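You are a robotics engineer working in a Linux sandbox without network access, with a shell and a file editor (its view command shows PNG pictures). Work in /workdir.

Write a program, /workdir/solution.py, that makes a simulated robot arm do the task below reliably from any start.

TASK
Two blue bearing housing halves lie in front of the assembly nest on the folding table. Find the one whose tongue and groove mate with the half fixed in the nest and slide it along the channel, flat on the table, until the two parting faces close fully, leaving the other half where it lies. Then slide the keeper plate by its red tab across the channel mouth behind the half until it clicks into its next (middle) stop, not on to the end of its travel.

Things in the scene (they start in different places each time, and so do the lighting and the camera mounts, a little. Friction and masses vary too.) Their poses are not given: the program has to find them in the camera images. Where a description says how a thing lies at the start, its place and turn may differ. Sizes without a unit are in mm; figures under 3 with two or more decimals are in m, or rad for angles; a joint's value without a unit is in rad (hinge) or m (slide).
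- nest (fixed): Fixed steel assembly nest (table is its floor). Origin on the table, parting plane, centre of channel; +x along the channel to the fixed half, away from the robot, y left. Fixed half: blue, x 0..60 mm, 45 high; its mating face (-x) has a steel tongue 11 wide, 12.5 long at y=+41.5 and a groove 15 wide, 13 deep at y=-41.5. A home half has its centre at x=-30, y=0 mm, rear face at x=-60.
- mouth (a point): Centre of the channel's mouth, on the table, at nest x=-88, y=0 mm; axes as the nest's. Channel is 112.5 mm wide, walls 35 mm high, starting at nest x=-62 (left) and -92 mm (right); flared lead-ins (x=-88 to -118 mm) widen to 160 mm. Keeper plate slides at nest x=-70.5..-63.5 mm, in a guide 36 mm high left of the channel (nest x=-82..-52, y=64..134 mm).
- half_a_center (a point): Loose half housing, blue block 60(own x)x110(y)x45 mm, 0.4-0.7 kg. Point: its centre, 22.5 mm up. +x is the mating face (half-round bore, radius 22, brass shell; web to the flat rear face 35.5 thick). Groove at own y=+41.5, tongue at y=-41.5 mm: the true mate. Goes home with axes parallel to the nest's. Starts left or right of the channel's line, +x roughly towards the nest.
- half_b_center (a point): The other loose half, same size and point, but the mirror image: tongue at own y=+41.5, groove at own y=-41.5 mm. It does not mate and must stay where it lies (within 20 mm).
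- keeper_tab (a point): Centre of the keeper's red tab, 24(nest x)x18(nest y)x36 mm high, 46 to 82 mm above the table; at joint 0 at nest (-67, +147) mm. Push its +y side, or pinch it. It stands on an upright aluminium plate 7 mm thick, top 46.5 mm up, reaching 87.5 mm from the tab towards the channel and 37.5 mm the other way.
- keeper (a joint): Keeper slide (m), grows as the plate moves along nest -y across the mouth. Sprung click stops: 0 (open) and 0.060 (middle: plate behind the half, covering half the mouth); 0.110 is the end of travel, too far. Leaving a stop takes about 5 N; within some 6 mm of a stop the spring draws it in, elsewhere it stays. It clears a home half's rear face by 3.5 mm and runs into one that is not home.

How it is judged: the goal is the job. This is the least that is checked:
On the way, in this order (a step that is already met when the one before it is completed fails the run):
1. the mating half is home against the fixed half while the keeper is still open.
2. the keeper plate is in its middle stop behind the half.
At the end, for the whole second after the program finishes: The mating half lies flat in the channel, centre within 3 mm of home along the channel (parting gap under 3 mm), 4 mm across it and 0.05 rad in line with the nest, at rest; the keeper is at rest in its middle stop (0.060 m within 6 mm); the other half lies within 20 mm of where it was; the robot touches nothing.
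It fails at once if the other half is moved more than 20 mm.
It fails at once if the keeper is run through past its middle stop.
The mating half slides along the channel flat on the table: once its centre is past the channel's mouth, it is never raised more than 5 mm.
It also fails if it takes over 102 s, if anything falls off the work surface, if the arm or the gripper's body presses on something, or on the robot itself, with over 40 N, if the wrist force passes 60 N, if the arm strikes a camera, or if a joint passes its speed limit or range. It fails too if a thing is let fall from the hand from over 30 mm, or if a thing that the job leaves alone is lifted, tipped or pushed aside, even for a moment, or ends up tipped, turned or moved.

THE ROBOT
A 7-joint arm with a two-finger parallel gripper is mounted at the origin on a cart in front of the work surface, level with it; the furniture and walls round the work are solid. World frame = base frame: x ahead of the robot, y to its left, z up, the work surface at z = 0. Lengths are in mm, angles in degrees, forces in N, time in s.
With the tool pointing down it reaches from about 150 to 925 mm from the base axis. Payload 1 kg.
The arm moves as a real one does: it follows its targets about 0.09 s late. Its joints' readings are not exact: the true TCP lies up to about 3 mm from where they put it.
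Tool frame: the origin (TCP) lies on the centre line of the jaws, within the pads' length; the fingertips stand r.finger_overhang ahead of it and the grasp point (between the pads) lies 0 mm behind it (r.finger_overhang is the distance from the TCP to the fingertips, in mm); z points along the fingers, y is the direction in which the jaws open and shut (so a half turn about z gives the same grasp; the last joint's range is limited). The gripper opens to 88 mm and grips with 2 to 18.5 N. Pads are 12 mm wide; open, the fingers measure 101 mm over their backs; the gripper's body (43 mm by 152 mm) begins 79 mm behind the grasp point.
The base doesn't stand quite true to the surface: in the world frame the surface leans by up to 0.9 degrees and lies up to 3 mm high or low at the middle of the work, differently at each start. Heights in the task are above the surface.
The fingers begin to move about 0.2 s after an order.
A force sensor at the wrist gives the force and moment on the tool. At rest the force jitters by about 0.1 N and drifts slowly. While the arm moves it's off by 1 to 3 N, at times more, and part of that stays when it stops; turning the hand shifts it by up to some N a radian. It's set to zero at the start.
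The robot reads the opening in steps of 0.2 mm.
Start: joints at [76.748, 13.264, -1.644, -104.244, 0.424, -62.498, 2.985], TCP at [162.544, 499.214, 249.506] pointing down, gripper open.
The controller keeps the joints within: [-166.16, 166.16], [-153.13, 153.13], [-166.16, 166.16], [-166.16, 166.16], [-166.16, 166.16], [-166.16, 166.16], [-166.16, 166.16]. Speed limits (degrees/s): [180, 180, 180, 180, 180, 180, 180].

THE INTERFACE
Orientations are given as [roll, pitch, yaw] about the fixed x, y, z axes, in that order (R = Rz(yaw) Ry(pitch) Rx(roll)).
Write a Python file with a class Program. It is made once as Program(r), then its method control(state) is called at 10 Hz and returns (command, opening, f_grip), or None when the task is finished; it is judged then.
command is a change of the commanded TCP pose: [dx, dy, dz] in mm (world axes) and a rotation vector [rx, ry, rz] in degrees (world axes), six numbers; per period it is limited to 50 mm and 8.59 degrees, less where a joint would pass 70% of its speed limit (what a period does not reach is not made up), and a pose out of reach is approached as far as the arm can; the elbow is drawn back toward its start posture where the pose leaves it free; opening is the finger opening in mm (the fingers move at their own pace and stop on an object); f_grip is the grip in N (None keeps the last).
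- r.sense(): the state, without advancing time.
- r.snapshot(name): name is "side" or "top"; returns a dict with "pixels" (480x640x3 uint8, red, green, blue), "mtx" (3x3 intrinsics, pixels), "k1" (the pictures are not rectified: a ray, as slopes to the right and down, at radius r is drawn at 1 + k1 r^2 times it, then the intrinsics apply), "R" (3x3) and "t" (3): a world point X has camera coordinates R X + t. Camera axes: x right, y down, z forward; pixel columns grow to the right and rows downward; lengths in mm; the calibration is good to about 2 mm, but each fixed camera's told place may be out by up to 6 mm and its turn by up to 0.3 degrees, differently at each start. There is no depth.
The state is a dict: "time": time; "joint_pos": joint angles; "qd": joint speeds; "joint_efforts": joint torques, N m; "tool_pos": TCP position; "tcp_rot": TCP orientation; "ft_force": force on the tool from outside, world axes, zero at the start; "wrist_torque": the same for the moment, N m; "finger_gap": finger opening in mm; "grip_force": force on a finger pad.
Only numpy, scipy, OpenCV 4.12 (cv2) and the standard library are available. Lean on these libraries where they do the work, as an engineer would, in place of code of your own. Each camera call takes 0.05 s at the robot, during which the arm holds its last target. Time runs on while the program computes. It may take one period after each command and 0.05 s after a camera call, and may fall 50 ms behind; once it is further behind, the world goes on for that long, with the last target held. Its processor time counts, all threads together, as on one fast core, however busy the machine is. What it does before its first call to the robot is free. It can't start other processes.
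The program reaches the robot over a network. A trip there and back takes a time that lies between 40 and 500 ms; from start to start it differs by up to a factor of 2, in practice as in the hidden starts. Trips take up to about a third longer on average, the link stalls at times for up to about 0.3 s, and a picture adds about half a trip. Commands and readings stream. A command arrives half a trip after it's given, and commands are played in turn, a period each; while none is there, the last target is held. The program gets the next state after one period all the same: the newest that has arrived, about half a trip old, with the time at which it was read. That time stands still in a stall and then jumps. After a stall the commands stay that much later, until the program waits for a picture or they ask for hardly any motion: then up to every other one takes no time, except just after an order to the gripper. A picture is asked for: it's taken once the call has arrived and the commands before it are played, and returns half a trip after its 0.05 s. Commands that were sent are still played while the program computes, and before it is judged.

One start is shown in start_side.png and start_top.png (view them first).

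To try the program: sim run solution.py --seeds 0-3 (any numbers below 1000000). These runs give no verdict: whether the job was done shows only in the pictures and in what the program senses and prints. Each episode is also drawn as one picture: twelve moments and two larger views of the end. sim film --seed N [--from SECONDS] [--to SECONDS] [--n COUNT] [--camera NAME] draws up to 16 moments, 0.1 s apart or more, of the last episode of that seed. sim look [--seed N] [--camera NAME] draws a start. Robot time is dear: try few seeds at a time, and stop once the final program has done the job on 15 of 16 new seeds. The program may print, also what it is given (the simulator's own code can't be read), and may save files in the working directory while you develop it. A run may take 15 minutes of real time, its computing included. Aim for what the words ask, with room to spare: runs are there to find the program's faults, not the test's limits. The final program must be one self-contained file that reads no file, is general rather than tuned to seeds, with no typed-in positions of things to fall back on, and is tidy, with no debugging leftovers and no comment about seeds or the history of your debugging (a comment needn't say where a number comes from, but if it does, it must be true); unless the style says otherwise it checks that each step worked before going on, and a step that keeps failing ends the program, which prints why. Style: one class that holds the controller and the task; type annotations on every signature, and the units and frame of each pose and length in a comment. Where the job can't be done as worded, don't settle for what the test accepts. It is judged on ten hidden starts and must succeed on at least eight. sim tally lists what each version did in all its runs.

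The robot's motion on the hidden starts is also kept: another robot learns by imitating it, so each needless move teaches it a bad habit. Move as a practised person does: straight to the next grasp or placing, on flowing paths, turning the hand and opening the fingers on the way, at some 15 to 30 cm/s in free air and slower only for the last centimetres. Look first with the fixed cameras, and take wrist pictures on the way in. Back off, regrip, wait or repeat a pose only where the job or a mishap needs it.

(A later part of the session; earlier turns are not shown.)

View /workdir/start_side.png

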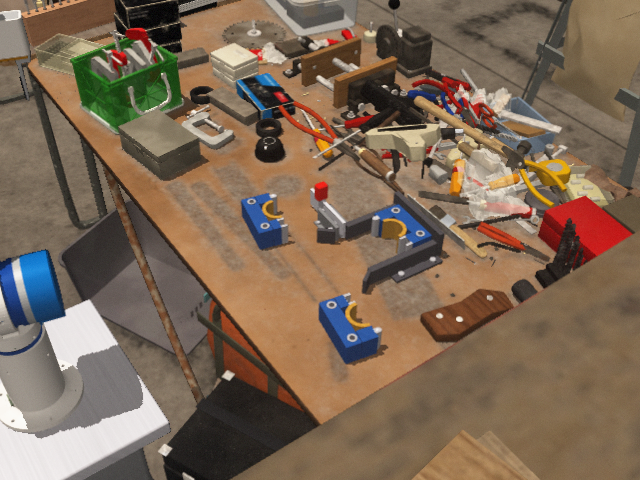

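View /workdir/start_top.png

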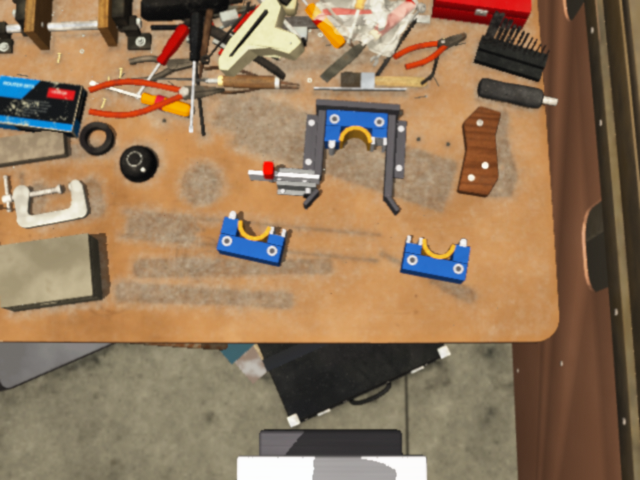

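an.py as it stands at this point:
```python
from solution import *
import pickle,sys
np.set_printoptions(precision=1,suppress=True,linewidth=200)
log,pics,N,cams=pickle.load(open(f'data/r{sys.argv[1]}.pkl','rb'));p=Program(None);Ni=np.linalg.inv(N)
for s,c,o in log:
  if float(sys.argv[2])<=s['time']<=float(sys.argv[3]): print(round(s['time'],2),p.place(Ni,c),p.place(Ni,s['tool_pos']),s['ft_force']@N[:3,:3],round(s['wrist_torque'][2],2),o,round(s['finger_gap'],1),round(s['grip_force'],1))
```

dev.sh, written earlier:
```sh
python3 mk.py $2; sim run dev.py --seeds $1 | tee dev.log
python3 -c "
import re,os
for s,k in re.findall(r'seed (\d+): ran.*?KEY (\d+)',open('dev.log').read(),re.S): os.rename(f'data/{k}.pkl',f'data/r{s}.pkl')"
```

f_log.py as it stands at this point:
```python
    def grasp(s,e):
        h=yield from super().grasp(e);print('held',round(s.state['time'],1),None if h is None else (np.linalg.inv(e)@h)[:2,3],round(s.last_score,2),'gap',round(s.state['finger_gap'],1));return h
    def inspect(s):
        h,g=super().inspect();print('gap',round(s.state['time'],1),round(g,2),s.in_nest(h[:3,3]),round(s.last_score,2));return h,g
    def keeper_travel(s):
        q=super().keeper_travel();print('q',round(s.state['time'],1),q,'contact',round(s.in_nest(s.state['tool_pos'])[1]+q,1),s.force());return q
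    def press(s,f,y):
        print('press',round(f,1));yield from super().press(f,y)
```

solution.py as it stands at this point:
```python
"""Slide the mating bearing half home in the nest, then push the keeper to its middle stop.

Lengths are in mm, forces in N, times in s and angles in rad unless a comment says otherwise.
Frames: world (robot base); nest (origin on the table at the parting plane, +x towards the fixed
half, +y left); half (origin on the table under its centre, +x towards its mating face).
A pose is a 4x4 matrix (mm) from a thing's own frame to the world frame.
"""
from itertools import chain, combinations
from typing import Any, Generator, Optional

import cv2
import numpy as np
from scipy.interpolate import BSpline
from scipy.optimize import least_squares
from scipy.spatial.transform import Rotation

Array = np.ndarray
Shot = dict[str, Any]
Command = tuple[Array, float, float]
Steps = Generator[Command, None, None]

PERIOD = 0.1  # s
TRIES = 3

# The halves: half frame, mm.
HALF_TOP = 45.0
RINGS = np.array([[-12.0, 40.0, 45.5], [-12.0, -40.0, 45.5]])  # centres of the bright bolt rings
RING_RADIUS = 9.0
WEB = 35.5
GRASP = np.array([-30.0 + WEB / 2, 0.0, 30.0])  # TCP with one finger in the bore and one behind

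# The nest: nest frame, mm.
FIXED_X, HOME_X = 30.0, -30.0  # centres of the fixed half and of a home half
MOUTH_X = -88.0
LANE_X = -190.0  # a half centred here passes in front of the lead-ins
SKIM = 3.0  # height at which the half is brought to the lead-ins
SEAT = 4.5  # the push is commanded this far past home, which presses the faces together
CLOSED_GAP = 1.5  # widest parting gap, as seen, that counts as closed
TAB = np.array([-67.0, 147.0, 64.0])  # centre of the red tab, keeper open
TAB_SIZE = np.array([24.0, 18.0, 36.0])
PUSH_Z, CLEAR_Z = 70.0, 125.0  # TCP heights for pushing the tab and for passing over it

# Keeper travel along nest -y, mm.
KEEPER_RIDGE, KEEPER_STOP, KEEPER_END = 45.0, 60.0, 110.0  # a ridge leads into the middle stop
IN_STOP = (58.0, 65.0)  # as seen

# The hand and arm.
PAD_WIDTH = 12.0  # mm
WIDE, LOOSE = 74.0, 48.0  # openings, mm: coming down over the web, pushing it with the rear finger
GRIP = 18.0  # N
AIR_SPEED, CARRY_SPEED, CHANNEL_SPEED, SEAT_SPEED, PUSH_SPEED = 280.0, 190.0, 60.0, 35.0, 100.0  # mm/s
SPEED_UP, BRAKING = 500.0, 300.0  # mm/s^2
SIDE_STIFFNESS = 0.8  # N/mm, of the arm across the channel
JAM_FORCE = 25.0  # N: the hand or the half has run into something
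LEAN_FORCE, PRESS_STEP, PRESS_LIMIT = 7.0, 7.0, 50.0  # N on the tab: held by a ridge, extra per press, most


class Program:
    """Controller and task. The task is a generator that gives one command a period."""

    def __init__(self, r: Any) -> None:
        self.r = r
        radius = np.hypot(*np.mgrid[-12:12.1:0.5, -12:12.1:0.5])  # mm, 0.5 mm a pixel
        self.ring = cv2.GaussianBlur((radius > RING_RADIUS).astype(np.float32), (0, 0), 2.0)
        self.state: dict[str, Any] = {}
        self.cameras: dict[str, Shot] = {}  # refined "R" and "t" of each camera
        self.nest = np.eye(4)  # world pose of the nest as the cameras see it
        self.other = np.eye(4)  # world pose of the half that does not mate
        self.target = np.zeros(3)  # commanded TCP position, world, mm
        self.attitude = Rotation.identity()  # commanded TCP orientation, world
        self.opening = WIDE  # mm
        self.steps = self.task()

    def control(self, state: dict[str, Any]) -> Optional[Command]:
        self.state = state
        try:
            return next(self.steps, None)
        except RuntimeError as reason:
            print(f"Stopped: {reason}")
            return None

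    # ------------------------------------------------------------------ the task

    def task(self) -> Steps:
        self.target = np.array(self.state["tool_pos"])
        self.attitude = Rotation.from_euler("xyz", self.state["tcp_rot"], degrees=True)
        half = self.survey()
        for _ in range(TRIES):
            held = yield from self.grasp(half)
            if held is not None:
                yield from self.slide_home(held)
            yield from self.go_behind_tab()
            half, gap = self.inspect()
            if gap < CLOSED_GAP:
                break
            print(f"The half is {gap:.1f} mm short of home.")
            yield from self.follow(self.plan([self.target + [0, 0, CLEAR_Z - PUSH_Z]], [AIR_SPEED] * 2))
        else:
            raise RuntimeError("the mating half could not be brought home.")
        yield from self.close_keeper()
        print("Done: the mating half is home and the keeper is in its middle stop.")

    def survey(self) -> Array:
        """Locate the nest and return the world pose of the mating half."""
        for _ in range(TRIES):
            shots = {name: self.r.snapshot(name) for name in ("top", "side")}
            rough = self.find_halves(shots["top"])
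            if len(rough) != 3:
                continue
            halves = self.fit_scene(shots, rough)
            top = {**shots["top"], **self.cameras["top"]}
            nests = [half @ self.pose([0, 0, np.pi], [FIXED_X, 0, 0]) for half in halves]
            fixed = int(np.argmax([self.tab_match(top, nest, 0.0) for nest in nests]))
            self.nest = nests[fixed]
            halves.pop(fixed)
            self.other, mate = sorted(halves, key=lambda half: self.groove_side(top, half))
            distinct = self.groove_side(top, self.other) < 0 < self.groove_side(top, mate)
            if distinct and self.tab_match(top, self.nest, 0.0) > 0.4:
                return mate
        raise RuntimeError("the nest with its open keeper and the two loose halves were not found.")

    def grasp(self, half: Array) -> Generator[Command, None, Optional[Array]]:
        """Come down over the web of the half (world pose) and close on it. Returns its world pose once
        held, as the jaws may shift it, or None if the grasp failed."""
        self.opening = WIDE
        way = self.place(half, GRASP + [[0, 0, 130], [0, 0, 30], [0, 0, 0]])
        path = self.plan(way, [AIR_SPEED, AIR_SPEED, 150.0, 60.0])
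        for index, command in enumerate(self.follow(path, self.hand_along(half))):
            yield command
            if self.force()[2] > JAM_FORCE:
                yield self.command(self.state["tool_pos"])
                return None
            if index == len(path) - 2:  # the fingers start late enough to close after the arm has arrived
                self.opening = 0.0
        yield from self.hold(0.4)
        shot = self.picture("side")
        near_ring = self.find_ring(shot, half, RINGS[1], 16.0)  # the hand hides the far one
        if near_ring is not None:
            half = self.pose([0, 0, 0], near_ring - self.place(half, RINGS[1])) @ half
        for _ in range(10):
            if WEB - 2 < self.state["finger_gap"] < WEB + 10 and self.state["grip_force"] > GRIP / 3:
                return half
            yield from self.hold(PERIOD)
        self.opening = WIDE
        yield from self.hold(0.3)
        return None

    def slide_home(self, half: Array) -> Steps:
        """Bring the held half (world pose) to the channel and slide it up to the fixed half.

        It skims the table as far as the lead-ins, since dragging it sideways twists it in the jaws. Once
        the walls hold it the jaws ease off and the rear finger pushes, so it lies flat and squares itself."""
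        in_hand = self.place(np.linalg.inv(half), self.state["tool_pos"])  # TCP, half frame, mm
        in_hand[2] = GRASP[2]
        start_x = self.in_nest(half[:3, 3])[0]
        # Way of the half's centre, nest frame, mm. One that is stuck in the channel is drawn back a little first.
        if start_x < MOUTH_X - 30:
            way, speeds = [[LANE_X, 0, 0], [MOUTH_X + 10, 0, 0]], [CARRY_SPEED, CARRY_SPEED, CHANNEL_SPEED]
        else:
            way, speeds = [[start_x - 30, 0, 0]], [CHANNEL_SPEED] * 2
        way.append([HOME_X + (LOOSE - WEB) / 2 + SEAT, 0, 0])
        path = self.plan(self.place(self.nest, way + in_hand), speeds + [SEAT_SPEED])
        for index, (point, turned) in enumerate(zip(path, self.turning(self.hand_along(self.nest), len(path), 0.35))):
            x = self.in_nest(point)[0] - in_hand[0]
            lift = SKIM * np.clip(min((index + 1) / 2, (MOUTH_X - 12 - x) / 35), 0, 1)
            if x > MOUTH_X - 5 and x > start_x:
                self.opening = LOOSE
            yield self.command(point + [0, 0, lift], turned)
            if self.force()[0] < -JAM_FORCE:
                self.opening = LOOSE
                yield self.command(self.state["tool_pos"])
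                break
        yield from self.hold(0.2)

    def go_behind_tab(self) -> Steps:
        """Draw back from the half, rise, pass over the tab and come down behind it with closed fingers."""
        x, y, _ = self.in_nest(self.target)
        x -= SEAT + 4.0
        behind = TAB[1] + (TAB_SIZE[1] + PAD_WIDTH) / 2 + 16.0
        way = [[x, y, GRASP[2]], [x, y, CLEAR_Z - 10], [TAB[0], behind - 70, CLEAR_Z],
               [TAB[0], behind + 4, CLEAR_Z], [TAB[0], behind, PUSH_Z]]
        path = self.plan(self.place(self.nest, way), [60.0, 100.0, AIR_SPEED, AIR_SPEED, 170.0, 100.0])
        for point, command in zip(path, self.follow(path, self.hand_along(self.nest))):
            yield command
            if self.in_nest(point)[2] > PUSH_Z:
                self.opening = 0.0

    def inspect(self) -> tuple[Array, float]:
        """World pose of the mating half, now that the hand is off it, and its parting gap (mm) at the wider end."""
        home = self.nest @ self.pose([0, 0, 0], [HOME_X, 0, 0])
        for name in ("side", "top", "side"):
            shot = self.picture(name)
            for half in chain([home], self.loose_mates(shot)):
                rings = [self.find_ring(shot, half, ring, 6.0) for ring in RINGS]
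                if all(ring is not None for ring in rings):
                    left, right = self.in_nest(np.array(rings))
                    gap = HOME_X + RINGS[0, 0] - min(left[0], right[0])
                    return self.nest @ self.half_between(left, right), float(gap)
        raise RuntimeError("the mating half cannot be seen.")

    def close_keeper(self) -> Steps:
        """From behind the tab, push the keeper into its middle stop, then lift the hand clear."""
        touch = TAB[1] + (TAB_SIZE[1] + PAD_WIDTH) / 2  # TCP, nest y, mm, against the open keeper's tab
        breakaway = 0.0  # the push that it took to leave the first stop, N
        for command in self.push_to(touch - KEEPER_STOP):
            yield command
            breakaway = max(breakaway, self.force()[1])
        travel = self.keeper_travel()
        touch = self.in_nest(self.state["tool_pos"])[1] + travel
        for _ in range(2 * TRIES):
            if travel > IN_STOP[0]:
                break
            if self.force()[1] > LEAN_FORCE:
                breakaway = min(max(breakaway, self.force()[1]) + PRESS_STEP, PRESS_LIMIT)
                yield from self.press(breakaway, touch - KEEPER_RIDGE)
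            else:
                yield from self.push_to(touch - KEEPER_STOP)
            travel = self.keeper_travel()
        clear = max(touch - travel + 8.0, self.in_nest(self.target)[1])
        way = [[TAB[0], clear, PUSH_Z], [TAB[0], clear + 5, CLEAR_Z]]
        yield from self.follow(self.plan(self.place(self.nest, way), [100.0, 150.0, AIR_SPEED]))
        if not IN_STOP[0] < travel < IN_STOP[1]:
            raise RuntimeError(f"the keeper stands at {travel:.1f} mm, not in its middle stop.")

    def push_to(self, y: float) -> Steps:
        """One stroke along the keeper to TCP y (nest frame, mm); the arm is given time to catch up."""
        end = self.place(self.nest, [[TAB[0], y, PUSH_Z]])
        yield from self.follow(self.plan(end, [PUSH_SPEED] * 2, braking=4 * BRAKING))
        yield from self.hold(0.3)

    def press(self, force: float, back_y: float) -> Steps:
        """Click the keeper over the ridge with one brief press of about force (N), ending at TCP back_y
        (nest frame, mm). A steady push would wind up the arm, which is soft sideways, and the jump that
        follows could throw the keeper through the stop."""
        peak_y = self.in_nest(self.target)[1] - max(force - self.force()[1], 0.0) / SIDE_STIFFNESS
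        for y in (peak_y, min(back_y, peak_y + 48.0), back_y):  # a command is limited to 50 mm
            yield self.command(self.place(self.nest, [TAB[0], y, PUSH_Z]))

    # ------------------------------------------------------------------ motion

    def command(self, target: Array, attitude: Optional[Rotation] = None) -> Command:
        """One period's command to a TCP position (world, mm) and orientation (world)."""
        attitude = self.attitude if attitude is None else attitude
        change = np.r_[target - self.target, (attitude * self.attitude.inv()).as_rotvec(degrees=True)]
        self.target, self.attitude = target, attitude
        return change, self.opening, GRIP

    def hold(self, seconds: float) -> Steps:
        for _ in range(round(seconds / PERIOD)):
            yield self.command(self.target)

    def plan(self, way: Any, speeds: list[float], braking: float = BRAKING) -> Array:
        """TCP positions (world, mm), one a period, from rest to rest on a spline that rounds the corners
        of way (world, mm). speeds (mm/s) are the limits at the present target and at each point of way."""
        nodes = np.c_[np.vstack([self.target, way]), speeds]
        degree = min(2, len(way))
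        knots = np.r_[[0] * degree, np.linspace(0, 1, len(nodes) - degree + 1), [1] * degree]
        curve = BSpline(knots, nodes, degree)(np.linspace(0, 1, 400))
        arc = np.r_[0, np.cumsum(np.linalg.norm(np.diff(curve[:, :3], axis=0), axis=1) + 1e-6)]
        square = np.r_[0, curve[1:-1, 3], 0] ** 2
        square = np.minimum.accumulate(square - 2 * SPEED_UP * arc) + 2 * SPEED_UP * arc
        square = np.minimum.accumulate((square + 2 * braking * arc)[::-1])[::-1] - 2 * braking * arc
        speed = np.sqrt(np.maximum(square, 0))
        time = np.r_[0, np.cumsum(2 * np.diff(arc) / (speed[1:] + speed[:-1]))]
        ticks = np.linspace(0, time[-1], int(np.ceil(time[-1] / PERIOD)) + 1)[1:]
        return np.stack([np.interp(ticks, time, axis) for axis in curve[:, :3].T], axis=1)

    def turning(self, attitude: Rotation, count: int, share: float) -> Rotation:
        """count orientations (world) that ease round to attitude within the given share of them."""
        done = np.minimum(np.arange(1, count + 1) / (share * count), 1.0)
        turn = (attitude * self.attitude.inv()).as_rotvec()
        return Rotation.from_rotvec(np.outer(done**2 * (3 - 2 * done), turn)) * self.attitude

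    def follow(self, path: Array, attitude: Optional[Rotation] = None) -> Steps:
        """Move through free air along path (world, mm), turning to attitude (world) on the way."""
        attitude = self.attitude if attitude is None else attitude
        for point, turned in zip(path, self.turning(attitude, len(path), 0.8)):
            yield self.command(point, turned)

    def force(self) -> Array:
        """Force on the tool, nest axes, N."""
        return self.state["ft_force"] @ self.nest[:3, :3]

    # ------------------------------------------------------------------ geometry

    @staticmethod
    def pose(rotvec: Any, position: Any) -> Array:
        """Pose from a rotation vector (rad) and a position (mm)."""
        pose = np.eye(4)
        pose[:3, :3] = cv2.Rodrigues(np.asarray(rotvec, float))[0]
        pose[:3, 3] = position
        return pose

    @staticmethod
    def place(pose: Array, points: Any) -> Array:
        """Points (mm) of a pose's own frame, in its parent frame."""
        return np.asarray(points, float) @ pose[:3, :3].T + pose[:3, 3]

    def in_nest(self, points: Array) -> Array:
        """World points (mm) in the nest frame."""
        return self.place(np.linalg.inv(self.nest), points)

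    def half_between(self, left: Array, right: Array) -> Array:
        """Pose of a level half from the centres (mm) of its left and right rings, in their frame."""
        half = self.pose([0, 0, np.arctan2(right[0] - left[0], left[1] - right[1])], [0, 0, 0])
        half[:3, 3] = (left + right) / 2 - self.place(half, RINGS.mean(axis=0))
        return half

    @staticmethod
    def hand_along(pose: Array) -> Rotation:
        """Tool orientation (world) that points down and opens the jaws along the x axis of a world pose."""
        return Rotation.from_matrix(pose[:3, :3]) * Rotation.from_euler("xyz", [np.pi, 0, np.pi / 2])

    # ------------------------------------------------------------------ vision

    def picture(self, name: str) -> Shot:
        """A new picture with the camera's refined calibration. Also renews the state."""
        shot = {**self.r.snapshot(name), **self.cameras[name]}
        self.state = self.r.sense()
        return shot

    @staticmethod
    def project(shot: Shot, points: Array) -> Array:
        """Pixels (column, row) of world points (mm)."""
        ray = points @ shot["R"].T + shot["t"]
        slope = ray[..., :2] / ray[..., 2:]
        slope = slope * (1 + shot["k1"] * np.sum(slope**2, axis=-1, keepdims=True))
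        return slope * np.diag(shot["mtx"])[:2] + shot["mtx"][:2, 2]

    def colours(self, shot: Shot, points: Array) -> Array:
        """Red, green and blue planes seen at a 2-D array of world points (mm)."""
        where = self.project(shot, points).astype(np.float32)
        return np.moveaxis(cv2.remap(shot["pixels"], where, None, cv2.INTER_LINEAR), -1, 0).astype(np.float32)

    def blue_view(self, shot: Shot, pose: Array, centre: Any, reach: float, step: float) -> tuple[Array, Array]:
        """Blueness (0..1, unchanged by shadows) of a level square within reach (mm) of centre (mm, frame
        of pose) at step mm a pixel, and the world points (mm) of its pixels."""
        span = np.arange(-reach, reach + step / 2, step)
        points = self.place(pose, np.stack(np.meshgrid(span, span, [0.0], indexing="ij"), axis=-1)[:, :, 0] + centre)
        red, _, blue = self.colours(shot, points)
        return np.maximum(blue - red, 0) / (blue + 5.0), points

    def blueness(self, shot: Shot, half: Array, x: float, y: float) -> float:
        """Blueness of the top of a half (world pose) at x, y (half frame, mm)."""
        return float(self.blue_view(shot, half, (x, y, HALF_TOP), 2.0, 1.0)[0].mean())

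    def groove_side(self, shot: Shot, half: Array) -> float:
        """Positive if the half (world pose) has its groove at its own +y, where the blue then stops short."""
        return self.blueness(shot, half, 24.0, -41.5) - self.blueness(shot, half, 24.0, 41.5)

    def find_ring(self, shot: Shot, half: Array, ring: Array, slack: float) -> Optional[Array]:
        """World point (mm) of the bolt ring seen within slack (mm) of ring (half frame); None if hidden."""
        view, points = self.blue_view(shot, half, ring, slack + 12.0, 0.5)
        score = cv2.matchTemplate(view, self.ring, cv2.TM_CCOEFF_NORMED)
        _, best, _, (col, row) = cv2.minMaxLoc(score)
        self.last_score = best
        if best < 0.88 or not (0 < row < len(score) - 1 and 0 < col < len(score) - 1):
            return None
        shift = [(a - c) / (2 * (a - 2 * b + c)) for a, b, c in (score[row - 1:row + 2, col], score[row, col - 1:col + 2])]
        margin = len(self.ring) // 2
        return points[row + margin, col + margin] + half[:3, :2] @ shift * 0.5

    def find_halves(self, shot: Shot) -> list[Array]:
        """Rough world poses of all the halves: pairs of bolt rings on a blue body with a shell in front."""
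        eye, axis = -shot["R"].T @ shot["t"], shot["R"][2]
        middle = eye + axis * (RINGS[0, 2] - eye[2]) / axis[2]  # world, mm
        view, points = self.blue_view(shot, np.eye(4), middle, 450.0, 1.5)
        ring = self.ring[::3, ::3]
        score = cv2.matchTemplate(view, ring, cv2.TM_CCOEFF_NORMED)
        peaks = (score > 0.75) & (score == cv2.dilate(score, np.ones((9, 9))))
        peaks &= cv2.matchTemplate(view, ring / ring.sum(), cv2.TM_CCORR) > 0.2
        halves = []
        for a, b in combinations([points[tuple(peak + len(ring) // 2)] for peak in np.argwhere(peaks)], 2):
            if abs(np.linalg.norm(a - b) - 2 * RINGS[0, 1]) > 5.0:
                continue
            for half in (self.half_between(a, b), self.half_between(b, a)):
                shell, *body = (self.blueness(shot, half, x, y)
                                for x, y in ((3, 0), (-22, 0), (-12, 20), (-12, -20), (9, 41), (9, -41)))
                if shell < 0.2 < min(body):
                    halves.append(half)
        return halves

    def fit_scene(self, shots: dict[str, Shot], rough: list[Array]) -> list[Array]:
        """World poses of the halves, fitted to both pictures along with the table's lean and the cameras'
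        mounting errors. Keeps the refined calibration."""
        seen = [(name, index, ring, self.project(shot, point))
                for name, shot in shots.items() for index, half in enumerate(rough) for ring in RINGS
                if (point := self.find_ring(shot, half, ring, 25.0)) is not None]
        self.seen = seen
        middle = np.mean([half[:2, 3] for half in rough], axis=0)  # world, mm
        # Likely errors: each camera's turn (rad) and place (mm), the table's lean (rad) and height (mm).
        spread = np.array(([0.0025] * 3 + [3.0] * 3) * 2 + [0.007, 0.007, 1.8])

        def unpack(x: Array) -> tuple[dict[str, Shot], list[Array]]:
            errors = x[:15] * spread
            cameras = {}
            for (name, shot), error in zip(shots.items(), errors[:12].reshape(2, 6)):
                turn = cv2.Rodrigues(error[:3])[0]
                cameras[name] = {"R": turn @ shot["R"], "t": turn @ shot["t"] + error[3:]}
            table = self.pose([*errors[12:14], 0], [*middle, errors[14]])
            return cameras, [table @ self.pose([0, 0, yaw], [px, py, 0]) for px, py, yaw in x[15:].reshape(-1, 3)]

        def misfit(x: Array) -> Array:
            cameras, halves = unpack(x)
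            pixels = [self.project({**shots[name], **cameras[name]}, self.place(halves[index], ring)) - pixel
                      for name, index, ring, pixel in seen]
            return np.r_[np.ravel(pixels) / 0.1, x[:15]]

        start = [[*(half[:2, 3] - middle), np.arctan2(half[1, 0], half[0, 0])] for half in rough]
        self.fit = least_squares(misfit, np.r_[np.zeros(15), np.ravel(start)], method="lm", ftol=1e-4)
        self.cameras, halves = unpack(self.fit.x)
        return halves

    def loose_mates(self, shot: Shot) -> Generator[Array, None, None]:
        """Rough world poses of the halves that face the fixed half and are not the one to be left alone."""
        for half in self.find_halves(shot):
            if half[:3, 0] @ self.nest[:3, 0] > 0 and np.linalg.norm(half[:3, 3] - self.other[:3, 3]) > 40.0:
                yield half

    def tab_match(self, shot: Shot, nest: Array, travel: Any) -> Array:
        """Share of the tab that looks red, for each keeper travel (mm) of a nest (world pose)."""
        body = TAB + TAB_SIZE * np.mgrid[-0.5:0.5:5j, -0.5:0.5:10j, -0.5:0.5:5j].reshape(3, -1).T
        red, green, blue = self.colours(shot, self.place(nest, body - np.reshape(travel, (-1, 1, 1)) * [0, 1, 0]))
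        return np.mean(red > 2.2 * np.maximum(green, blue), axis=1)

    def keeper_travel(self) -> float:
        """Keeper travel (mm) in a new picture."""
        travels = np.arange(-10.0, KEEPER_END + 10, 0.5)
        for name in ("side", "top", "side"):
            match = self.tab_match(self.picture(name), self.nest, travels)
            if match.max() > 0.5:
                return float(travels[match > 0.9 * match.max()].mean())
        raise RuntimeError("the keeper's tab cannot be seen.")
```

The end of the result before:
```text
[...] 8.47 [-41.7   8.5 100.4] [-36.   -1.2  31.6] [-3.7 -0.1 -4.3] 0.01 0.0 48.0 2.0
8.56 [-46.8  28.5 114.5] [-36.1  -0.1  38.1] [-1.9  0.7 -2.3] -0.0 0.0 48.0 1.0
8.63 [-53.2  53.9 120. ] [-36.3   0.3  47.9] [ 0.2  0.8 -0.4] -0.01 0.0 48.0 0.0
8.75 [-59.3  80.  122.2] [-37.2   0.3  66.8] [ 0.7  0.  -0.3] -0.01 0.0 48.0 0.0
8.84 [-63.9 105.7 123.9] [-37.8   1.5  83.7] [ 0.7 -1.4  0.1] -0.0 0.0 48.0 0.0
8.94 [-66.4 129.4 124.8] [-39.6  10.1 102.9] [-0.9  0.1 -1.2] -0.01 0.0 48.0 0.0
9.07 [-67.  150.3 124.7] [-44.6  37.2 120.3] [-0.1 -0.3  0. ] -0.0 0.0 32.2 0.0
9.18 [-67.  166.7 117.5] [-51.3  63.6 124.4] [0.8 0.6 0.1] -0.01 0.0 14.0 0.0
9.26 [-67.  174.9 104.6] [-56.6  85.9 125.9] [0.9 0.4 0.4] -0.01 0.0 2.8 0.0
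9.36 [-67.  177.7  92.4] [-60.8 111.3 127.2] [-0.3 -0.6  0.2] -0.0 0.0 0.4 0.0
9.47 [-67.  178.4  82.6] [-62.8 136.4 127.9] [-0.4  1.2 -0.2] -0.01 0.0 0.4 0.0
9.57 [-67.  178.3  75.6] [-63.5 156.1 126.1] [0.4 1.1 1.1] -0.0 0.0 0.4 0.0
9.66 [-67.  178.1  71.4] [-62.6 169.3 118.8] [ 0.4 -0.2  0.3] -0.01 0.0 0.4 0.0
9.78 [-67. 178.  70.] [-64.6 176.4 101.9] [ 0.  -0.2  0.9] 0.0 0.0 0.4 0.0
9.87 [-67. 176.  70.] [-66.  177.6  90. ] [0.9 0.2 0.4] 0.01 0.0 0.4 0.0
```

```bash
cd /workdir; python3 - <<'E'
s=open('solution.py').read()
def R(a,b):
    global s
    assert a in s,a
    s=s.replace(a,b)
R('''        x, y, _ = self.in_nest(self.target)
        x -= SEAT + 4.0
''','''        x, y, z = self.in_nest(self.target) - [SEAT + LOOSE / 2 - WEB / 2, 0, 0]  # nest frame, mm
''')
R('''        behind = TAB[1] + (TAB_SIZE[1] + PAD_WIDTH) / 2 + 16.0
        way = [[x, y, GRASP[2]], [x, y, CLEAR_Z - 10], [TAB[0], behind - 70, CLEAR_Z],''','''        behind = TOUCH_Y + 16.0
        way = [[x, y, z], [x, y, z + 4], [x, y, CLEAR_Z - 10], [TAB[0], behind - 70, CLEAR_Z],''')
R('[60.0, 100.0, AIR_SPEED, AIR_SPEED, 170.0, 100.0]','[80.0, 60.0, 100.0, AIR_SPEED, AIR_SPEED, 170.0, 100.0]')
R('''        touch = TAB[1] + (TAB_SIZE[1] + PAD_WIDTH) / 2  # TCP, nest y, mm, against the open keeper's tab
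''','')
R('''self.push_to(touch - KEEPER_STOP):''','''self.push_to(TOUCH_Y - KEEPER_STOP):''')
R('''["tool_pos"])[1] + travel
''','''["tool_pos"])[1] + travel  # TOUCH_Y as measured, nest frame, mm
''')
R('''PAD_WIDTH = 12.0  # mm
''','''PAD_WIDTH = 12.0  # mm
TOUCH_Y = TAB[1] + (TAB_SIZE[1] + PAD_WIDTH) / 2  # TCP against the open keeper's tab, nest frame, mm
''')
R('''                yield self.command(self.state["tool_pos"])
                return None''','''                yield from self.relax()
                return None''')
R('''                yield self.command(self.state["tool_pos"])
                break
''','''                yield from self.relax()
                return
''')
R('''        change = np.r_[target - self.target, (attitude * self.attitude.inv()).as_rotvec(degrees=True)]
        self.target, self.attitude = target, attitude
        return change, self.opening, GRIP
''','''        move = target - self.target
        move *= MAX_MOVE / max(np.linalg.norm(move), MAX_MOVE)
        turn = (attitude * self.attitude.inv()).as_rotvec(degrees=True)
        self.target, self.attitude = self.target + move, attitude
        return np.r_[move, turn], self.opening, GRIP
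''')
R('''    def plan(''','''    def relax(self) -> Steps:
        """After a knock, take the command back to where the arm has stopped."""
        stopped = np.array(self.state["tool_pos"])  # world, mm
        for _ in range(3):
            yield self.command(stopped)

    def plan(''')
R('''        for y in (peak_y, min(back_y, peak_y + 48.0), back_y):  # a command is limited to 50 mm''','''        for y in (peak_y, back_y, back_y):''')
R('''SPEED_UP, BRAKING''','''MAX_MOVE = 49.0  # mm a period
SPEED_UP, BRAKING''')
R("        self.last_score = best\n","")
R("        self.seen = seen\n","")
R('''        self.fit = least_squares''','''        fit = least_squares''');R("self.fit.x","fit.x")
R('''            print(f"The half is {gap:.1f} mm short of home.")
''','''            print(f"The half is {gap:.1f} mm short of home.")
''')
R('''        yield from self.close_keeper()
        print("Done: the mating half is home and the keeper is in its middle stop.")''','''        travel = yield from self.close_keeper()
        print(f"Done: parting gap {max(gap, 0.0):.1f} mm, keeper at {travel:.1f} mm.")''')
R('''def close_keeper(self) -> Steps:
        """From behind the tab, push the keeper into its middle stop, then lift the hand clear."""''','''def close_keeper(self) -> Generator[Command, None, float]:
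        """From behind the tab, push the keeper into its middle stop and lift the hand clear. Returns its travel (mm)."""''')
R('''not in its middle stop.")
''','''not in its middle stop.")
        return travel
''')
R('''    def hold(self, seconds: float) -> Steps:
''','''    def hold(self, seconds: float) -> Steps:
        """Keep the present target."""
''')
open('solution.py','w').write(s)
E
sed -i 's/,round(s.last_score,2)//g' f_log.py
(cat f_log.py; cat <<'E'
    def survey(s):
        # camera-to-robot error: everything is believed to lie elsewhere
        s.d=np.array(DD,float);h=super().survey();s.nest[:3,3]+=s.d;s.other[:3,3]+=s.d;h[:3,3]+=s.d
        for c in s.cameras.values(): c['t']=c['t']-c['R']@s.d
        return h
E
) > f_t.py
t(){ sed "s/DD/$2/" f_t.py > f_k.py; bash dev.sh $1 f_k.py | grep -v -E "KEY|drawn|printed"; python3 fin.py $1; }; t 4 "[6,-7,3]"; t 5 "[-6,7,-3]"; python3 an.py 5 4.3 10 | head -50
(cat f_log.py; cat <<'E'
    def slide_home(s,h):
        global HOME_X
        if not hasattr(s,'once'):
            s.once=1;HOME_X-=16;yield from super().slide_home(h);HOME_X+=16
        else: yield from super().slide_home(h)
E
) > f_k.py;  bash dev.sh 6 f_k.py | grep -v -E "KEY|printed"; python3 fin.py 6
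```

```text
seed 4: ran (23.11 s, 0.11 s of it while the program computed)
  peaks (forces smoothed over 0.04 s; joint_speed as a share of its limit): {'wrist_N': 29.1, 'joint_speed': 0.34}
    held 5.5 [0.31 0.21] gap 38.0
    gap 11.2 2.46 [-31.38   0.43   0.  ]
    The half is 2.5 mm short of home.
    held 14.5 [-0.12  0.15] gap 38.2
    gap 18.0 1.09 [-30.58  -0.69   0.  ]
    q 19.6 46.25 contact 168.5 [-3.9  21.71  7.86]
    press 28.8
    q 20.3 60.25 contact 179.7 [ 0.42 -0.34  0.13]
    Done: parting gap 1.1 mm, keeper at 60.2 mm.
1 run
4 gap 0.57 y -0.85 yaw 0.74 q 60.25 0.8 other moved 0.21 | slide F min [-15.87  -1.29  -7.14] max [ 4.85  3.11 13.11] chan Fz 4.2 z [28.8  34.04] endF [0.47 0.26 0.21]
seed 5: ran (27.7 s, 0.09 s of it while the program computed)
  peaks (forces smoothed over 0.04 s; joint_speed as a share of its limit): {'wrist_N': 40.86, 'joint_speed': 0.29}
    held 4.6 [-5.04 -0.68] gap 37.2
    gap 9.2 99.19 [-117.25   -6.23    3.91]
    The half is 99.2 mm short of home.
    held 12.8 [-4.19  0.  ] gap 37.6
    gap 16.4 135.91 [-162.29   -6.91    3.89]
    The half is 135.9 mm short of home.
    held 19.9 [-5.12 -0.03] gap 36.4
    gap 24.8 12.51 [-40.31  -3.14   3.81]
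    The half is 12.5 mm short of home.
    Stopped: the mating half could not be brought home.
1 run
5 gap 7.71 y 0.59 yaw -2.73 q -0.5 0.8 other moved 0.01 | slide F min [-33.01  -6.28  -7.44] max [ 6.32  3.79 30.67] chan Fz 10.3 z [27.02 34.84] endF [ 0.96  0.03 -0.13]
4.7 [-200.8  159.2   33. ] [-200.6  169.1   30.2] [ 2.6  0.2 -2.4] 0.03 0.0 37.2 17.0
4.79 [-200.3  147.1   33. ] [-201.   169.    30.2] [ 2.4  0.1 -2.9] 0.04 0.0 37.2 17.0
4.9 [-199.2  130.1   33. ] [-202.2  168.2   30.4] [ 0.6  1.4 -4.9] 0.09 0.0 37.2 16.8
5.0 [-197.5  111.6   33. ] [-203.5  164.1   31.2] [-0.8  1.4 -6.8] 0.02 0.0 37.2 17.1
5.09 [-195.2   93.3   33. ] [-203.5  155.    32.1] [-0.4  1.5 -6.6] 0.01 0.0 37.2 17.3
5.2 [-192.2   75.4   33. ] [-201.9  139.3   32.5] [ 0.9  0.1 -6.4] 0.01 0.0 37.2 17.2
5.3 [-188.2   58.    33. ] [-200.7  122.6   32.5] [ 0.5 -0.7 -7.4] 0.01 0.0 37.2 17.3
5.4 [-182.9   41.4   33. ] [-199.   104.4   32.5] [ 0.4  0.6 -7.1] 0.01 0.0 37.2 17.3
5.49 [-176.    26.2   33. ] [-197.1   87.4   32.5] [-0.3  0.2 -6.9] 0.0 0.0 37.2 17.3
5.59 [-166.8   13.2   33. ] [-194.8   69.6   32.8] [ 1.1  0.6 -7.3] 0.0 0.0 37.2 17.3
5.7 [-155.2    4.4   33. ] [-190.3   52.1   33.2] [ 0.1 -0.3 -6.3] 0.0 0.0 37.2 17.3
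5.8 [-142.4    1.    33. ] [-184.8   36.4   33.2] [-0.4 -0.6 -5.1] -0.0 0.0 37.2 17.3
5.89 [-130.5    0.9   32.1] [-178.1   22.9   33.2] [-1.  -0.5 -5.8] -0.01 0.0 37.2 17.3
5.99 [-119.8    0.9   31.2] [-168.4   10.5   33.2] [-0.9 -1.1 -5.6] 0.0 0.0 37.2 17.3
6.09 [-110.2    0.9   30.3] [-155.     2.8   33.3] [-0.1 -0.6 -6.4] -0.0 0.0 37.2 17.3
6.19 [-101.4    0.9   30. ] [-140.9    0.4   33.2] [ 0.  -1.6 -6.7] 0.0 0.0 37.2 17.3
6.28 [-93.4   0.9  30. ] [-129.6    1.    32.3] [-0.6  0.2 -6.7] 0.0 48.0 37.2 17.3
6.38 [-86.    0.9  30. ] [-120.7    1.2   31.2] [-5.1 -2.1 -1.5] 0.15 48.0 37.2 17.2
6.49 [-79.1   0.9  30. ] [-117.6   -1.7   29.6] [-16.8  -2.1   8.8] 0.16 48.0 36.8 17.7
6.6 [-115.9   -3.3   29. ] [-115.9   -3.3   29. ] [-28.7   0.1  22.7] 0.28 48.0 37.0 17.9
6.68 [-115.9   -3.3   29. ] [-114.    -4.9   28.7] [-33.   -1.6  26.6] 0.33 48.0 37.6 17.8
6.8 [-115.9   -3.3   29. ] [-103.9  -10.1   28.7] [-29.   -6.3  16. ] 0.35 48.0 46.4 14.8
6.9 [-118.4   -3.3   29. ] [-103.2  -10.3   28.6] [-10.5  -4.4   8.6] 0.2 48.0 48.0 6.0
7.0 [-124.9   -3.3   29.7] [-112.4   -5.6   30.5] [-0.2  0.2 -0. ] 0.0 48.0 48.0 0.0
7.07 [-126.7   -3.3   37.2] [-113.4   -4.1   30.8] [-0.3 -0.2  0. ] 0.0 48.0 48.0 0.0
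7.2 [-126.7   -3.3   48.9] [-113.3   -2.7   30.3] [-0.3  0.2  0.1] 0.01 48.0 48.0 0.0
7.29 [-126.7   -3.3   63.7] [-114.9   -2.6   30.2] [ 4.3 -0.6 -2.2] 0.02 48.0 48.0 1.8
7.4 [-126.4   -2.7   82.3] [-123.4   -2.    31.4] [ 2.6 -1.  -2. ] 0.03 48.0 48.0 1.3
7.5 [-121.4    6.5  102.1] [-126.4   -1.8   39.2] [ 4.2  0.5 -2.3] 0.03 0.0 48.0 1.5
7.6 [-110.7   26.4  114.7] [-127.4   -1.6   51.4] [ 2.1  0.3 -2.4] 0.02 0.0 48.0 1.2
7.7 [-97.9  50.3 119.8] [-128.2   -2.    67.2] [ 0.2 -0.9 -0.3] 0.01 0.0 48.0 0.0
7.79 [-85.6  75.  121.9] [-127.7   -1.7   84.3] [-0.  -0.5  0.8] 0.01 0.0 48.0 0.0
7.89 [-75.5 100.2 123.6] [-121.8    6.6  103.3] [ 1.3 -0.5 -0.1] 0.01 0.0 48.0 0.0
7.98 [-69.  124.4 124.7] [-111.8   22.7  115.3] [ 0.1 -0.3 -0.1] 0.02 0.0 39.2 0.0
8.1 [-67.  146.5 125. ] [-96.7  50.7 123. ] [-0.  -0.5  0.1] 0.0 0.0 18.6 0.0
8.18 [-67.  164.5 119.3] [-86.6  71.6 124.8] [ 0.8 -0.1 -0.5] 0.01 0.0 4.6 0.0
8.3 [-67.  174.1 106.5] [-75.3 100.8 126.3] [0.4 0.9 0.8] 0.01 0.0 0.4 0.0
8.4 [-67.  177.5  93.6] [-69.5 124.8 127.1] [ 0.   0.  -1.4] 0.0 0.0 0.4 0.0
8.5 [-67.  178.3  83.3] [-67.4 146.2 126.3] [-0.5  0.3  0.4] 0.01 0.0 0.4 0.0
8.59 [-67.  178.3  75.9] [-67.  162.1 120.5] [0.5 1.9 0.2] 0.01 0.0 0.4 0.0
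8.68 [-67.  178.1  71.5] [-65.9 172.  109.4] [ 0.8 -0.2 -0.8] 0.01 0.0 0.4 0.0
8.79 [-67. 178.  70.] [-66.6 176.3  94.1] [1.4 0.2 0.2] 0.01 0.0 0.4 0.0
8.89 [-67.  178.   72.3] [-67.1 177.   83.1] [0.1 0.2 0.4] 0.01 0.0 0.4 0.0
9.28 [-67.  178.1  79.2] [-66.9 177.9  70.5] [ 0.  -0.1  0.2] 0.0 0.0 0.4 0.0
9.43 [-67.  178.2  90.6] [-66.8 178.   70.5] [ 0.  -0.1  0.2] 0.02 0.0 0.4 0.0
9.5 [-67.  178.4 103. ] [-66.8 178.   70.5] [ 0.  -0.2  0.2] 0.0 0.0 0.4 0.0
9.64 [-67.  178.5 112.6] [-67.2 178.   70.5] [ 0.1 -0.2  0.2] 0.0 0.0 0.4 0.0
9.74 [-67.  178.6 119.5] [-68.7 177.8  73.5] [ 0.8 -0.5 -0.3] 0.0 0.0 0.4 0.0
9.82 [-67.  178.6 123.6] [-68.7 177.9  80.8] [-0.6 -0.6 -0.2] -0.0 0.0 0.4 0.0
9.94 [-67.  178.7 125. ] [-67.5 178.4  95.8] [-0.9  0.2 -0.5] -0.0 0.0 0.4 0.0
seed 6: ran (24.52 s, 0.15 s of it while the program computed)
  peaks (forces smoothed over 0.04 s; joint_speed as a share of its limit): {'wrist_N': 21.96, 'joint_speed': 0.33}
    held 5.5 [ 0.19 -0.09] gap 36.2
    gap 11.1 11.67 [-41.09   0.87  -0.91]
    The half is 11.7 mm short of home.
    held 14.6 [ 0.23 -0.05] gap 36.8
    gap 18.6 -0.02 [-29.93  -1.32   0.  ]
    q 20.5 45.5 contact 158.1 [ 0.22 13.09 -3.87]
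    press 29.2
    q 21.3 59.5 contact 168.8 [-0.17  0.13 -0.11]
    Done: parting gap 0.0 mm, keeper at 59.5 mm.
seed 6 drawn, picture: /workdir/pics/film_40_6.png
1 run
6 gap -0.10 y -1.29 yaw -0.13 q 59.75 0.8 other moved 0.36 | slide F min [-10.92  -1.01  -7.54] max [3.16 1.35 7.33] chan Fz 1.9 z [29.34 34.04] endF [-0.68 -0.19 -0.26]
```

```bash
cd /workdir; python3 - <<'E'
s=open('solution.py').read()
def R(a,b):
    global s
    assert a in s,a
    s=s.replace(a,b)
R('GRIP = 18.0  # N','FIRM, LIGHT = 18.0, 4.0  # grips, N')
R('self.opening, GRIP','self.opening, self.grip');R('> GRIP / 3','> FIRM / 3')
R('''        self.opening = WIDE  # mm
''','''        self.opening, self.grip = WIDE, FIRM  # mm, N
''')
R('''        It skims the table as far as the lead-ins, since dragging it sideways twists it in the jaws. Once
        the walls hold it the jaws ease off and the rear finger pushes, so it lies flat and squares itself."""''',
'''        It skims the table as far as the lead-ins, since dragging it sideways twists it in the jaws. From there
        it slides in a light grip, which lets it lie flat. For the last stretch the jaws open a little and the
        rear finger pushes, so it squares itself against the fixed half."""''')
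R('''            if x > MOUTH_X - 5 and x > start_x:
                self.opening = LOOSE
''','''            if x > max(HOME_X - 16, start_x + 1):
                self.opening, self.grip = LOOSE, FIRM
            elif x > MOUTH_X - 35:
                self.grip = LIGHT
''')
R('''                self.opening = LOOSE
                yield from self.relax()''','''                self.opening, self.grip = WIDE, FIRM
                yield from self.relax()''')
open('solution.py','w').write(s)
E
t(){ sed "s/DD/$2/" f_t.py > f_k.py; bash dev.sh $1 f_k.py | grep -v -E "KEY|drawn|printed"; python3 fin.py $1; }; t 4 "[6,-7,3]"; t 5 "[-6,7,-3]"; python3 an.py 5 5.8 9.2;python3 an.py 4 6.8 10
```

```text
seed 4: ran (28.18 s, 0.28 s of it while the program computed)
  peaks (forces smoothed over 0.04 s; joint_speed as a share of its limit): {'wrist_N': 45.62, 'joint_speed': 0.41}
    held 5.5 [0.31 0.21] gap 38.0
    gap 10.3 85.19 [-105.48    3.68   -2.92]
    The half is 85.2 mm short of home.
    held 13.7 [-0.05 -0.03] gap 36.8
    gap 17.9 83.85 [-101.03    2.94   -2.88]
    The half is 83.9 mm short of home.
    held 21.3 [0.   0.03] gap 36.6
    gap 25.3 83.54 [-100.59    3.17   -2.88]
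    The half is 83.5 mm short of home.
    Stopped: the mating half could not be brought home.
1 run
4 hidden q 0.0 0.79 other moved 0.11 | slide F min [-30.83  -1.2   -7.14] max [ 0.94 11.81 23.44] chan Fz nan z [21.51 34.04] endF [ 0.25 -0.13  0.25]
seed 5: ran (28.17 s, 0.21 s of it while the program computed)
  peaks (forces smoothed over 0.04 s; joint_speed as a share of its limit): {'wrist_N': 43.89, 'joint_speed': 0.27}
    held 4.6 [-5.04 -0.68] gap 37.2
    gap 9.5 85.51 [-104.59   -5.73    3.9 ]
    The half is 85.5 mm short of home.
    held 12.9 [-3.91  0.06] gap 37.6
    gap 17.4 86.04 [-105.08   -5.65    3.9 ]
    The half is 86.0 mm short of home.
    held 20.8 [-3.96 -0.01] gap 37.4
    gap 25.3 86.22 [-104.69   -5.44    3.9 ]
    The half is 86.2 mm short of home.
    Stopped: the mating half could not be brought home.
1 run
5 hidden q -0.5 0.8 other moved 0.01 | slide F min [-13.41  -8.81  -7.44] max [5.97 2.48 7.19] chan Fz nan z [22.1  34.73] endF [-0.78  0.51  0.91]
5.8 [-142.4    1.    33. ] [-184.8   36.4   33.2] [-0.4 -0.6 -5.1] -0.0 0.0 37.2 17.3
5.89 [-130.5    0.9   32.1] [-178.1   22.9   33.2] [-1.  -0.5 -5.8] -0.01 0.0 37.2 17.3
5.99 [-119.8    0.9   31.2] [-168.4   10.5   33.2] [-0.9 -1.1 -5.6] 0.0 0.0 37.2 17.3
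6.09 [-110.2    0.9   30.3] [-155.     2.8   33.3] [-0.1 -0.6 -6.4] -0.0 0.0 37.2 17.3
6.19 [-101.4    0.9   30. ] [-140.9    0.4   33.2] [ 0.  -1.6 -6.7] 0.0 0.0 37.2 17.3
6.28 [-93.4   0.9  30. ] [-130.1    0.8   32.3] [-1.8  0.2 -5.1] -0.05 0.0 37.6 4.1
6.38 [-86.    0.9  30. ] [-120.9    1.    31.3] [-5.4 -3.  -1.2] 0.14 0.0 37.6 4.0
6.49 [-79.1   0.9  30. ] [-113.    -0.3   30.6] [-7.6 -1.1  2.7] 0.07 0.0 51.2 4.0
6.6 [-72.8   0.9  30. ] [-103.5   -0.4   30.4] [-8.  -0.1  3.2] 0.07 0.0 70.2 4.0
6.68 [-66.9   0.9  30. ] [-97.   -0.3  30.3] [-8.  -0.   3.4] 0.08 0.0 83.2 4.0
6.8 [-61.4   0.9  30. ] [-94.2  -0.7  29.6] [-19.5   0.9  14.6] 0.08 0.0 88.2 9.6
6.9 [-94.   -0.9  28.8] [-94.   -0.9  28.8] [-27.1   1.6  21.3] 0.11 74.0 88.2 13.5
7.0 [-94.   -0.9  28.8] [-90.6  -4.3  28.7] [-28.   -3.5  21.2] 0.37 74.0 88.2 14.5
7.07 [-94.   -0.9  28.8] [-87.3  -7.4  28.6] [-28.4  -7.3  20.1] 0.54 74.0 88.2 14.7
7.2 [-96.3  -0.9  28.9] [-92.8 -12.   28.4] [-32.1  -6.2  28.7] 0.51 74.0 66.0 16.4
7.29 [-102.7   -0.9   29.5] [-104.1  -12.2   28.1] [-11.5  -8.8   1.6] 0.64 74.0 43.2 19.3
7.4 [-104.7   -0.9   36.6] [-99.3 -10.4  29. ] [-3.1 -6.5 -1.2] 0.17 74.0 54.6 2.4
7.5 [-104.7   -0.9   47.9] [-93.5  -4.5  29.9] [ 1.1 -0.6  0.3] 0.02 74.0 70.2 0.2
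7.6 [-104.7   -0.9   62.2] [-94.2  -1.3  30.2] [ 0.4 -0.3 -0.2] 0.0 74.0 73.6 0.0
7.7 [-104.6   -0.6   80.1] [-101.1   -0.5   31.7] [ 0.1 -0.7 -0.4] 0.01 74.0 74.0 0.0
7.79 [-101.9    7.1  100.1] [-103.9   -0.1   38.2] [ 0.1 -0.   0.4] 0.0 0.0 74.0 0.0
7.89 [-95.1  26.8 114.2] [-105.3    0.1   49.5] [ 1.  -0.  -0.6] 0.01 0.0 74.0 0.0
7.98 [-86.4  51.8 119.8] [-105.     0.4   63. ] [ 0.1  0.  -0.6] 0.02 0.0 74.0 0.0
8.1 [-78.2  77.7 122. ] [-104.1    2.3   84.2] [-0.2 -0.7 -0.3] 0.0 0.0 74.0 0.0
8.18 [-71.8 103.4 123.7] [-101.2    8.9  100.4] [ 0.5 -0.6 -0.3] 0.01 0.0 74.0 0.0
8.3 [-68.  127.4 124.7] [-92.9  29.5 116.6] [0.2 0.4 1.1] 0.01 0.0 62.4 0.0
8.4 [-67.  148.8 124.8] [-84.3  54.9 123. ] [-0.2 -0.1 -1.4] 0.0 0.0 44.6 0.0
8.5 [-67.  165.9 118.2] [-76.4  81.3 125.6] [-0.6  0.2  0.2] 0.01 0.0 26.0 0.0
8.59 [-67.  174.6 105.3] [-70.9 104.9 126.8] [ 0.9  1.9 -0.2] 0.01 0.0 8.8 0.0
8.68 [-67.  177.6  92.8] [-67.6 126.9 127.6] [ 1.  -0.6 -1.2] 0.01 0.0 1.2 0.0
8.79 [-67.  178.4  82.9] [-66.3 149.9 126.8] [1.7 0.3 0.7] 0.01 0.0 0.4 0.0
8.89 [-67.  178.3  75.7] [-65.9 166.4 120. ] [0.1 0.6 0.9] 0.01 0.0 0.4 0.0
9.0 [-67.  178.1  71.4] [-65.3 175.6 106.1] [-0.6 -0.4  0.6] 0.01 0.0 0.4 0.0
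9.08 [-67. 178.  70.] [-66.3 177.5  94.4] [-1.  -0.3  0.9] 0.01 0.0 0.4 0.0
9.18 [-67.  178.   72.3] [-66.8 177.6  83.4] [-0.2  0.1  0.4] -0.0 0.0 0.4 0.0
6.83 [-128.7   -0.1   31.3] [-175.8  -12.4   33.8] [-0.4  0.8 -5.7] -0.0 0.0 38.0 16.7
6.92 [-118.8   -0.1   30.5] [-164.1   -2.8   34. ] [ 0.9  1.5 -4.7] -0.01 0.0 38.0 16.7
7.03 [-109.8   -0.1   30. ] [-150.1    0.7   33.8] [ 0.8  0.5 -5.1] 0.0 0.0 38.0 16.7
7.12 [-101.6   -0.1   30. ] [-137.4    0.9   32.9] [ 0.3 -0.8 -5.9] 0.02 0.0 37.6 4.0
7.22 [-94.   -0.1  30. ] [-130.3    2.1   30.7] [-8.1  3.8 -0.8] -0.13 0.0 37.0 4.3
7.33 [-87.   -0.1  30. ] [-121.6    2.1   30.1] [-6.7  3.7  4.4] -0.15 0.0 53.8 4.2
7.4 [-80.6  -0.1  30. ] [-114.6    2.1   30. ] [-7.8  3.6  4.4] -0.18 0.0 67.8 4.2
7.53 [-74.5  -0.1  30. ] [-104.4    2.    29.9] [-7.4  3.5  4.1] -0.2 0.0 88.2 4.5
7.62 [-68.9  -0.1  30. ] [-104.1    2.1   29. ] [-20.8   6.6  17. ] -0.38 0.0 88.2 10.9
7.72 [-104.     1.9   28.2] [-104.     1.9   28.2] [-29.5   8.1  25.4] -0.48 74.0 88.2 15.5
7.83 [-104.     1.9   28.2] [-104.     1.9   27.6] [-33.6   8.5  26.6] -0.52 74.0 88.2 17.6
7.92 [-104.     1.9   28.2] [-102.3    3.7   27. ] [-33.2  11.8  25. ] -0.66 74.0 88.2 17.8
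8.02 [-106.4    1.9   28.2] [-107.4    8.1   26.7] [-30.6  11.7  29.4] -0.57 74.0 69.8 17.4
8.12 [-112.8    1.9   28.9] [-121.6    8.    25.5] [-30.8  11.8  23.4] -0.45 74.0 40.4 17.9
8.22 [-114.8    1.9   36. ] [-115.8    8.2   25.5] [-10.9   7.8   1.7] -0.3 74.0 51.8 6.6
8.32 [-114.8    1.9   47.3] [-107.9    6.9   26.9] [-2.4  3.1 -2. ] -0.12 74.0 68.6 1.9
8.43 [-114.8    1.9   61.7] [-106.4    4.    28.3] [-1.3  1.2 -0.8] -0.03 74.0 73.4 0.5
8.53 [-114.6    2.2   79.6] [-110.2    1.8   31.9] [-1.2 -0.3 -0.7] -0.0 74.0 74.0 0.0
8.62 [-111.4    9.5   99.7] [-113.     1.4   38.3] [-0.  -0.6 -0.6] 0.0 0.0 74.0 0.0
8.71 [-102.8   28.5  114. ] [-114.9    1.4   48.2] [ 0.3  0.4 -0.3] 0.01 0.0 74.0 0.0
8.81 [-91.9  52.6 119.8] [-115.1    1.4   62.8] [ 0.7  0.2 -0.1] -0.0 0.0 74.0 0.0
8.93 [-81.4  77.7 122. ] [-114.     2.9   85.6] [1.5 0.6 0. ] -0.0 0.0 74.0 0.0
9.03 [-73.2 103.1 123.7] [-109.8   10.2  103.1] [-0.  -0.6  0. ] 0.0 0.0 74.0 0.0
9.12 [-68.3 127.  124.7] [-100.5   28.6  116.5] [-0.2 -1.9  2. ] 0.0 0.0 62.4 0.0
9.22 [-67.  148.5 124.9] [-89.6  53.3 122.9] [ 1.1 -1.5 -0.1] 0.0 0.0 44.6 0.0
9.32 [-67.  165.7 118.4] [-79.4  78.9 125.6] [0.4 0.1 1.3] -0.0 0.0 26.0 0.0
9.43 [-67.  174.5 105.5] [-71.2 106.2 127. ] [-0.1  0.8 -0.4] 0.0 0.0 6.2 0.0
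9.52 [-67.  177.6  93. ] [-67.5 125.9 127.6] [ 1.4 -1.  -0. ] -0.0 0.0 1.0 0.0
9.62 [-67.  178.4  82.9] [-65.9 148.7 126.6] [ 0.9 -0.1  0.8] -0.01 0.0 0.4 0.0
9.72 [-67.  178.3  75.8] [-64.4 165.  120. ] [0.5 0.6 1.7] -0.0 0.0 0.4 0.0
9.82 [-67.  178.1  71.4] [-65.2 173.7 106.2] [-0.2 -0.7  0. ] -0.0 0.0 0.4 0.0
9.93 [-67. 178.  70.] [-66.5 176.6  92.3] [ 0.3 -0.8  0.2] -0.0 0.0 0.4 0.0
/workdir/fin.py:17: RuntimeWarning: Mean of empty slice.
  print(sd,out,'q',tr[m>.9*m.max()].mean(),round(m.max(),2),'other moved',np.round(max(mv),2) if mv else None,'| slide F min',F.min(0),'max',F.max(0),'chan Fz',F[ch,2].mean().round(1),'z',np.array([P[:,2].min(),P[:,2].max()]),'endF',log[-1][0]['ft_force'])
numpy/_core/_methods.py:144: RuntimeWarning: invalid value encountered in scalar divide
  ret = ret.dtype.type(ret / rcount)
/workdir/fin.py:17: RuntimeWarning: Mean of empty slice.
  print(sd,out,'q',tr[m>.9*m.max()].mean(),round(m.max(),2),'other moved',np.round(max(mv),2) if mv else None,'| slide F min',F.min(0),'max',F.max(0),'chan Fz',F[ch,2].mean().round(1),'z',np.array([P[:,2].min(),P[:,2].max()]),'endF',log[-1][0]['ft_force'])
numpy/_core/_methods.py:144: RuntimeWarning: invalid value encountered in scalar divide
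  ret = ret.dtype.type(ret / rcount)
```

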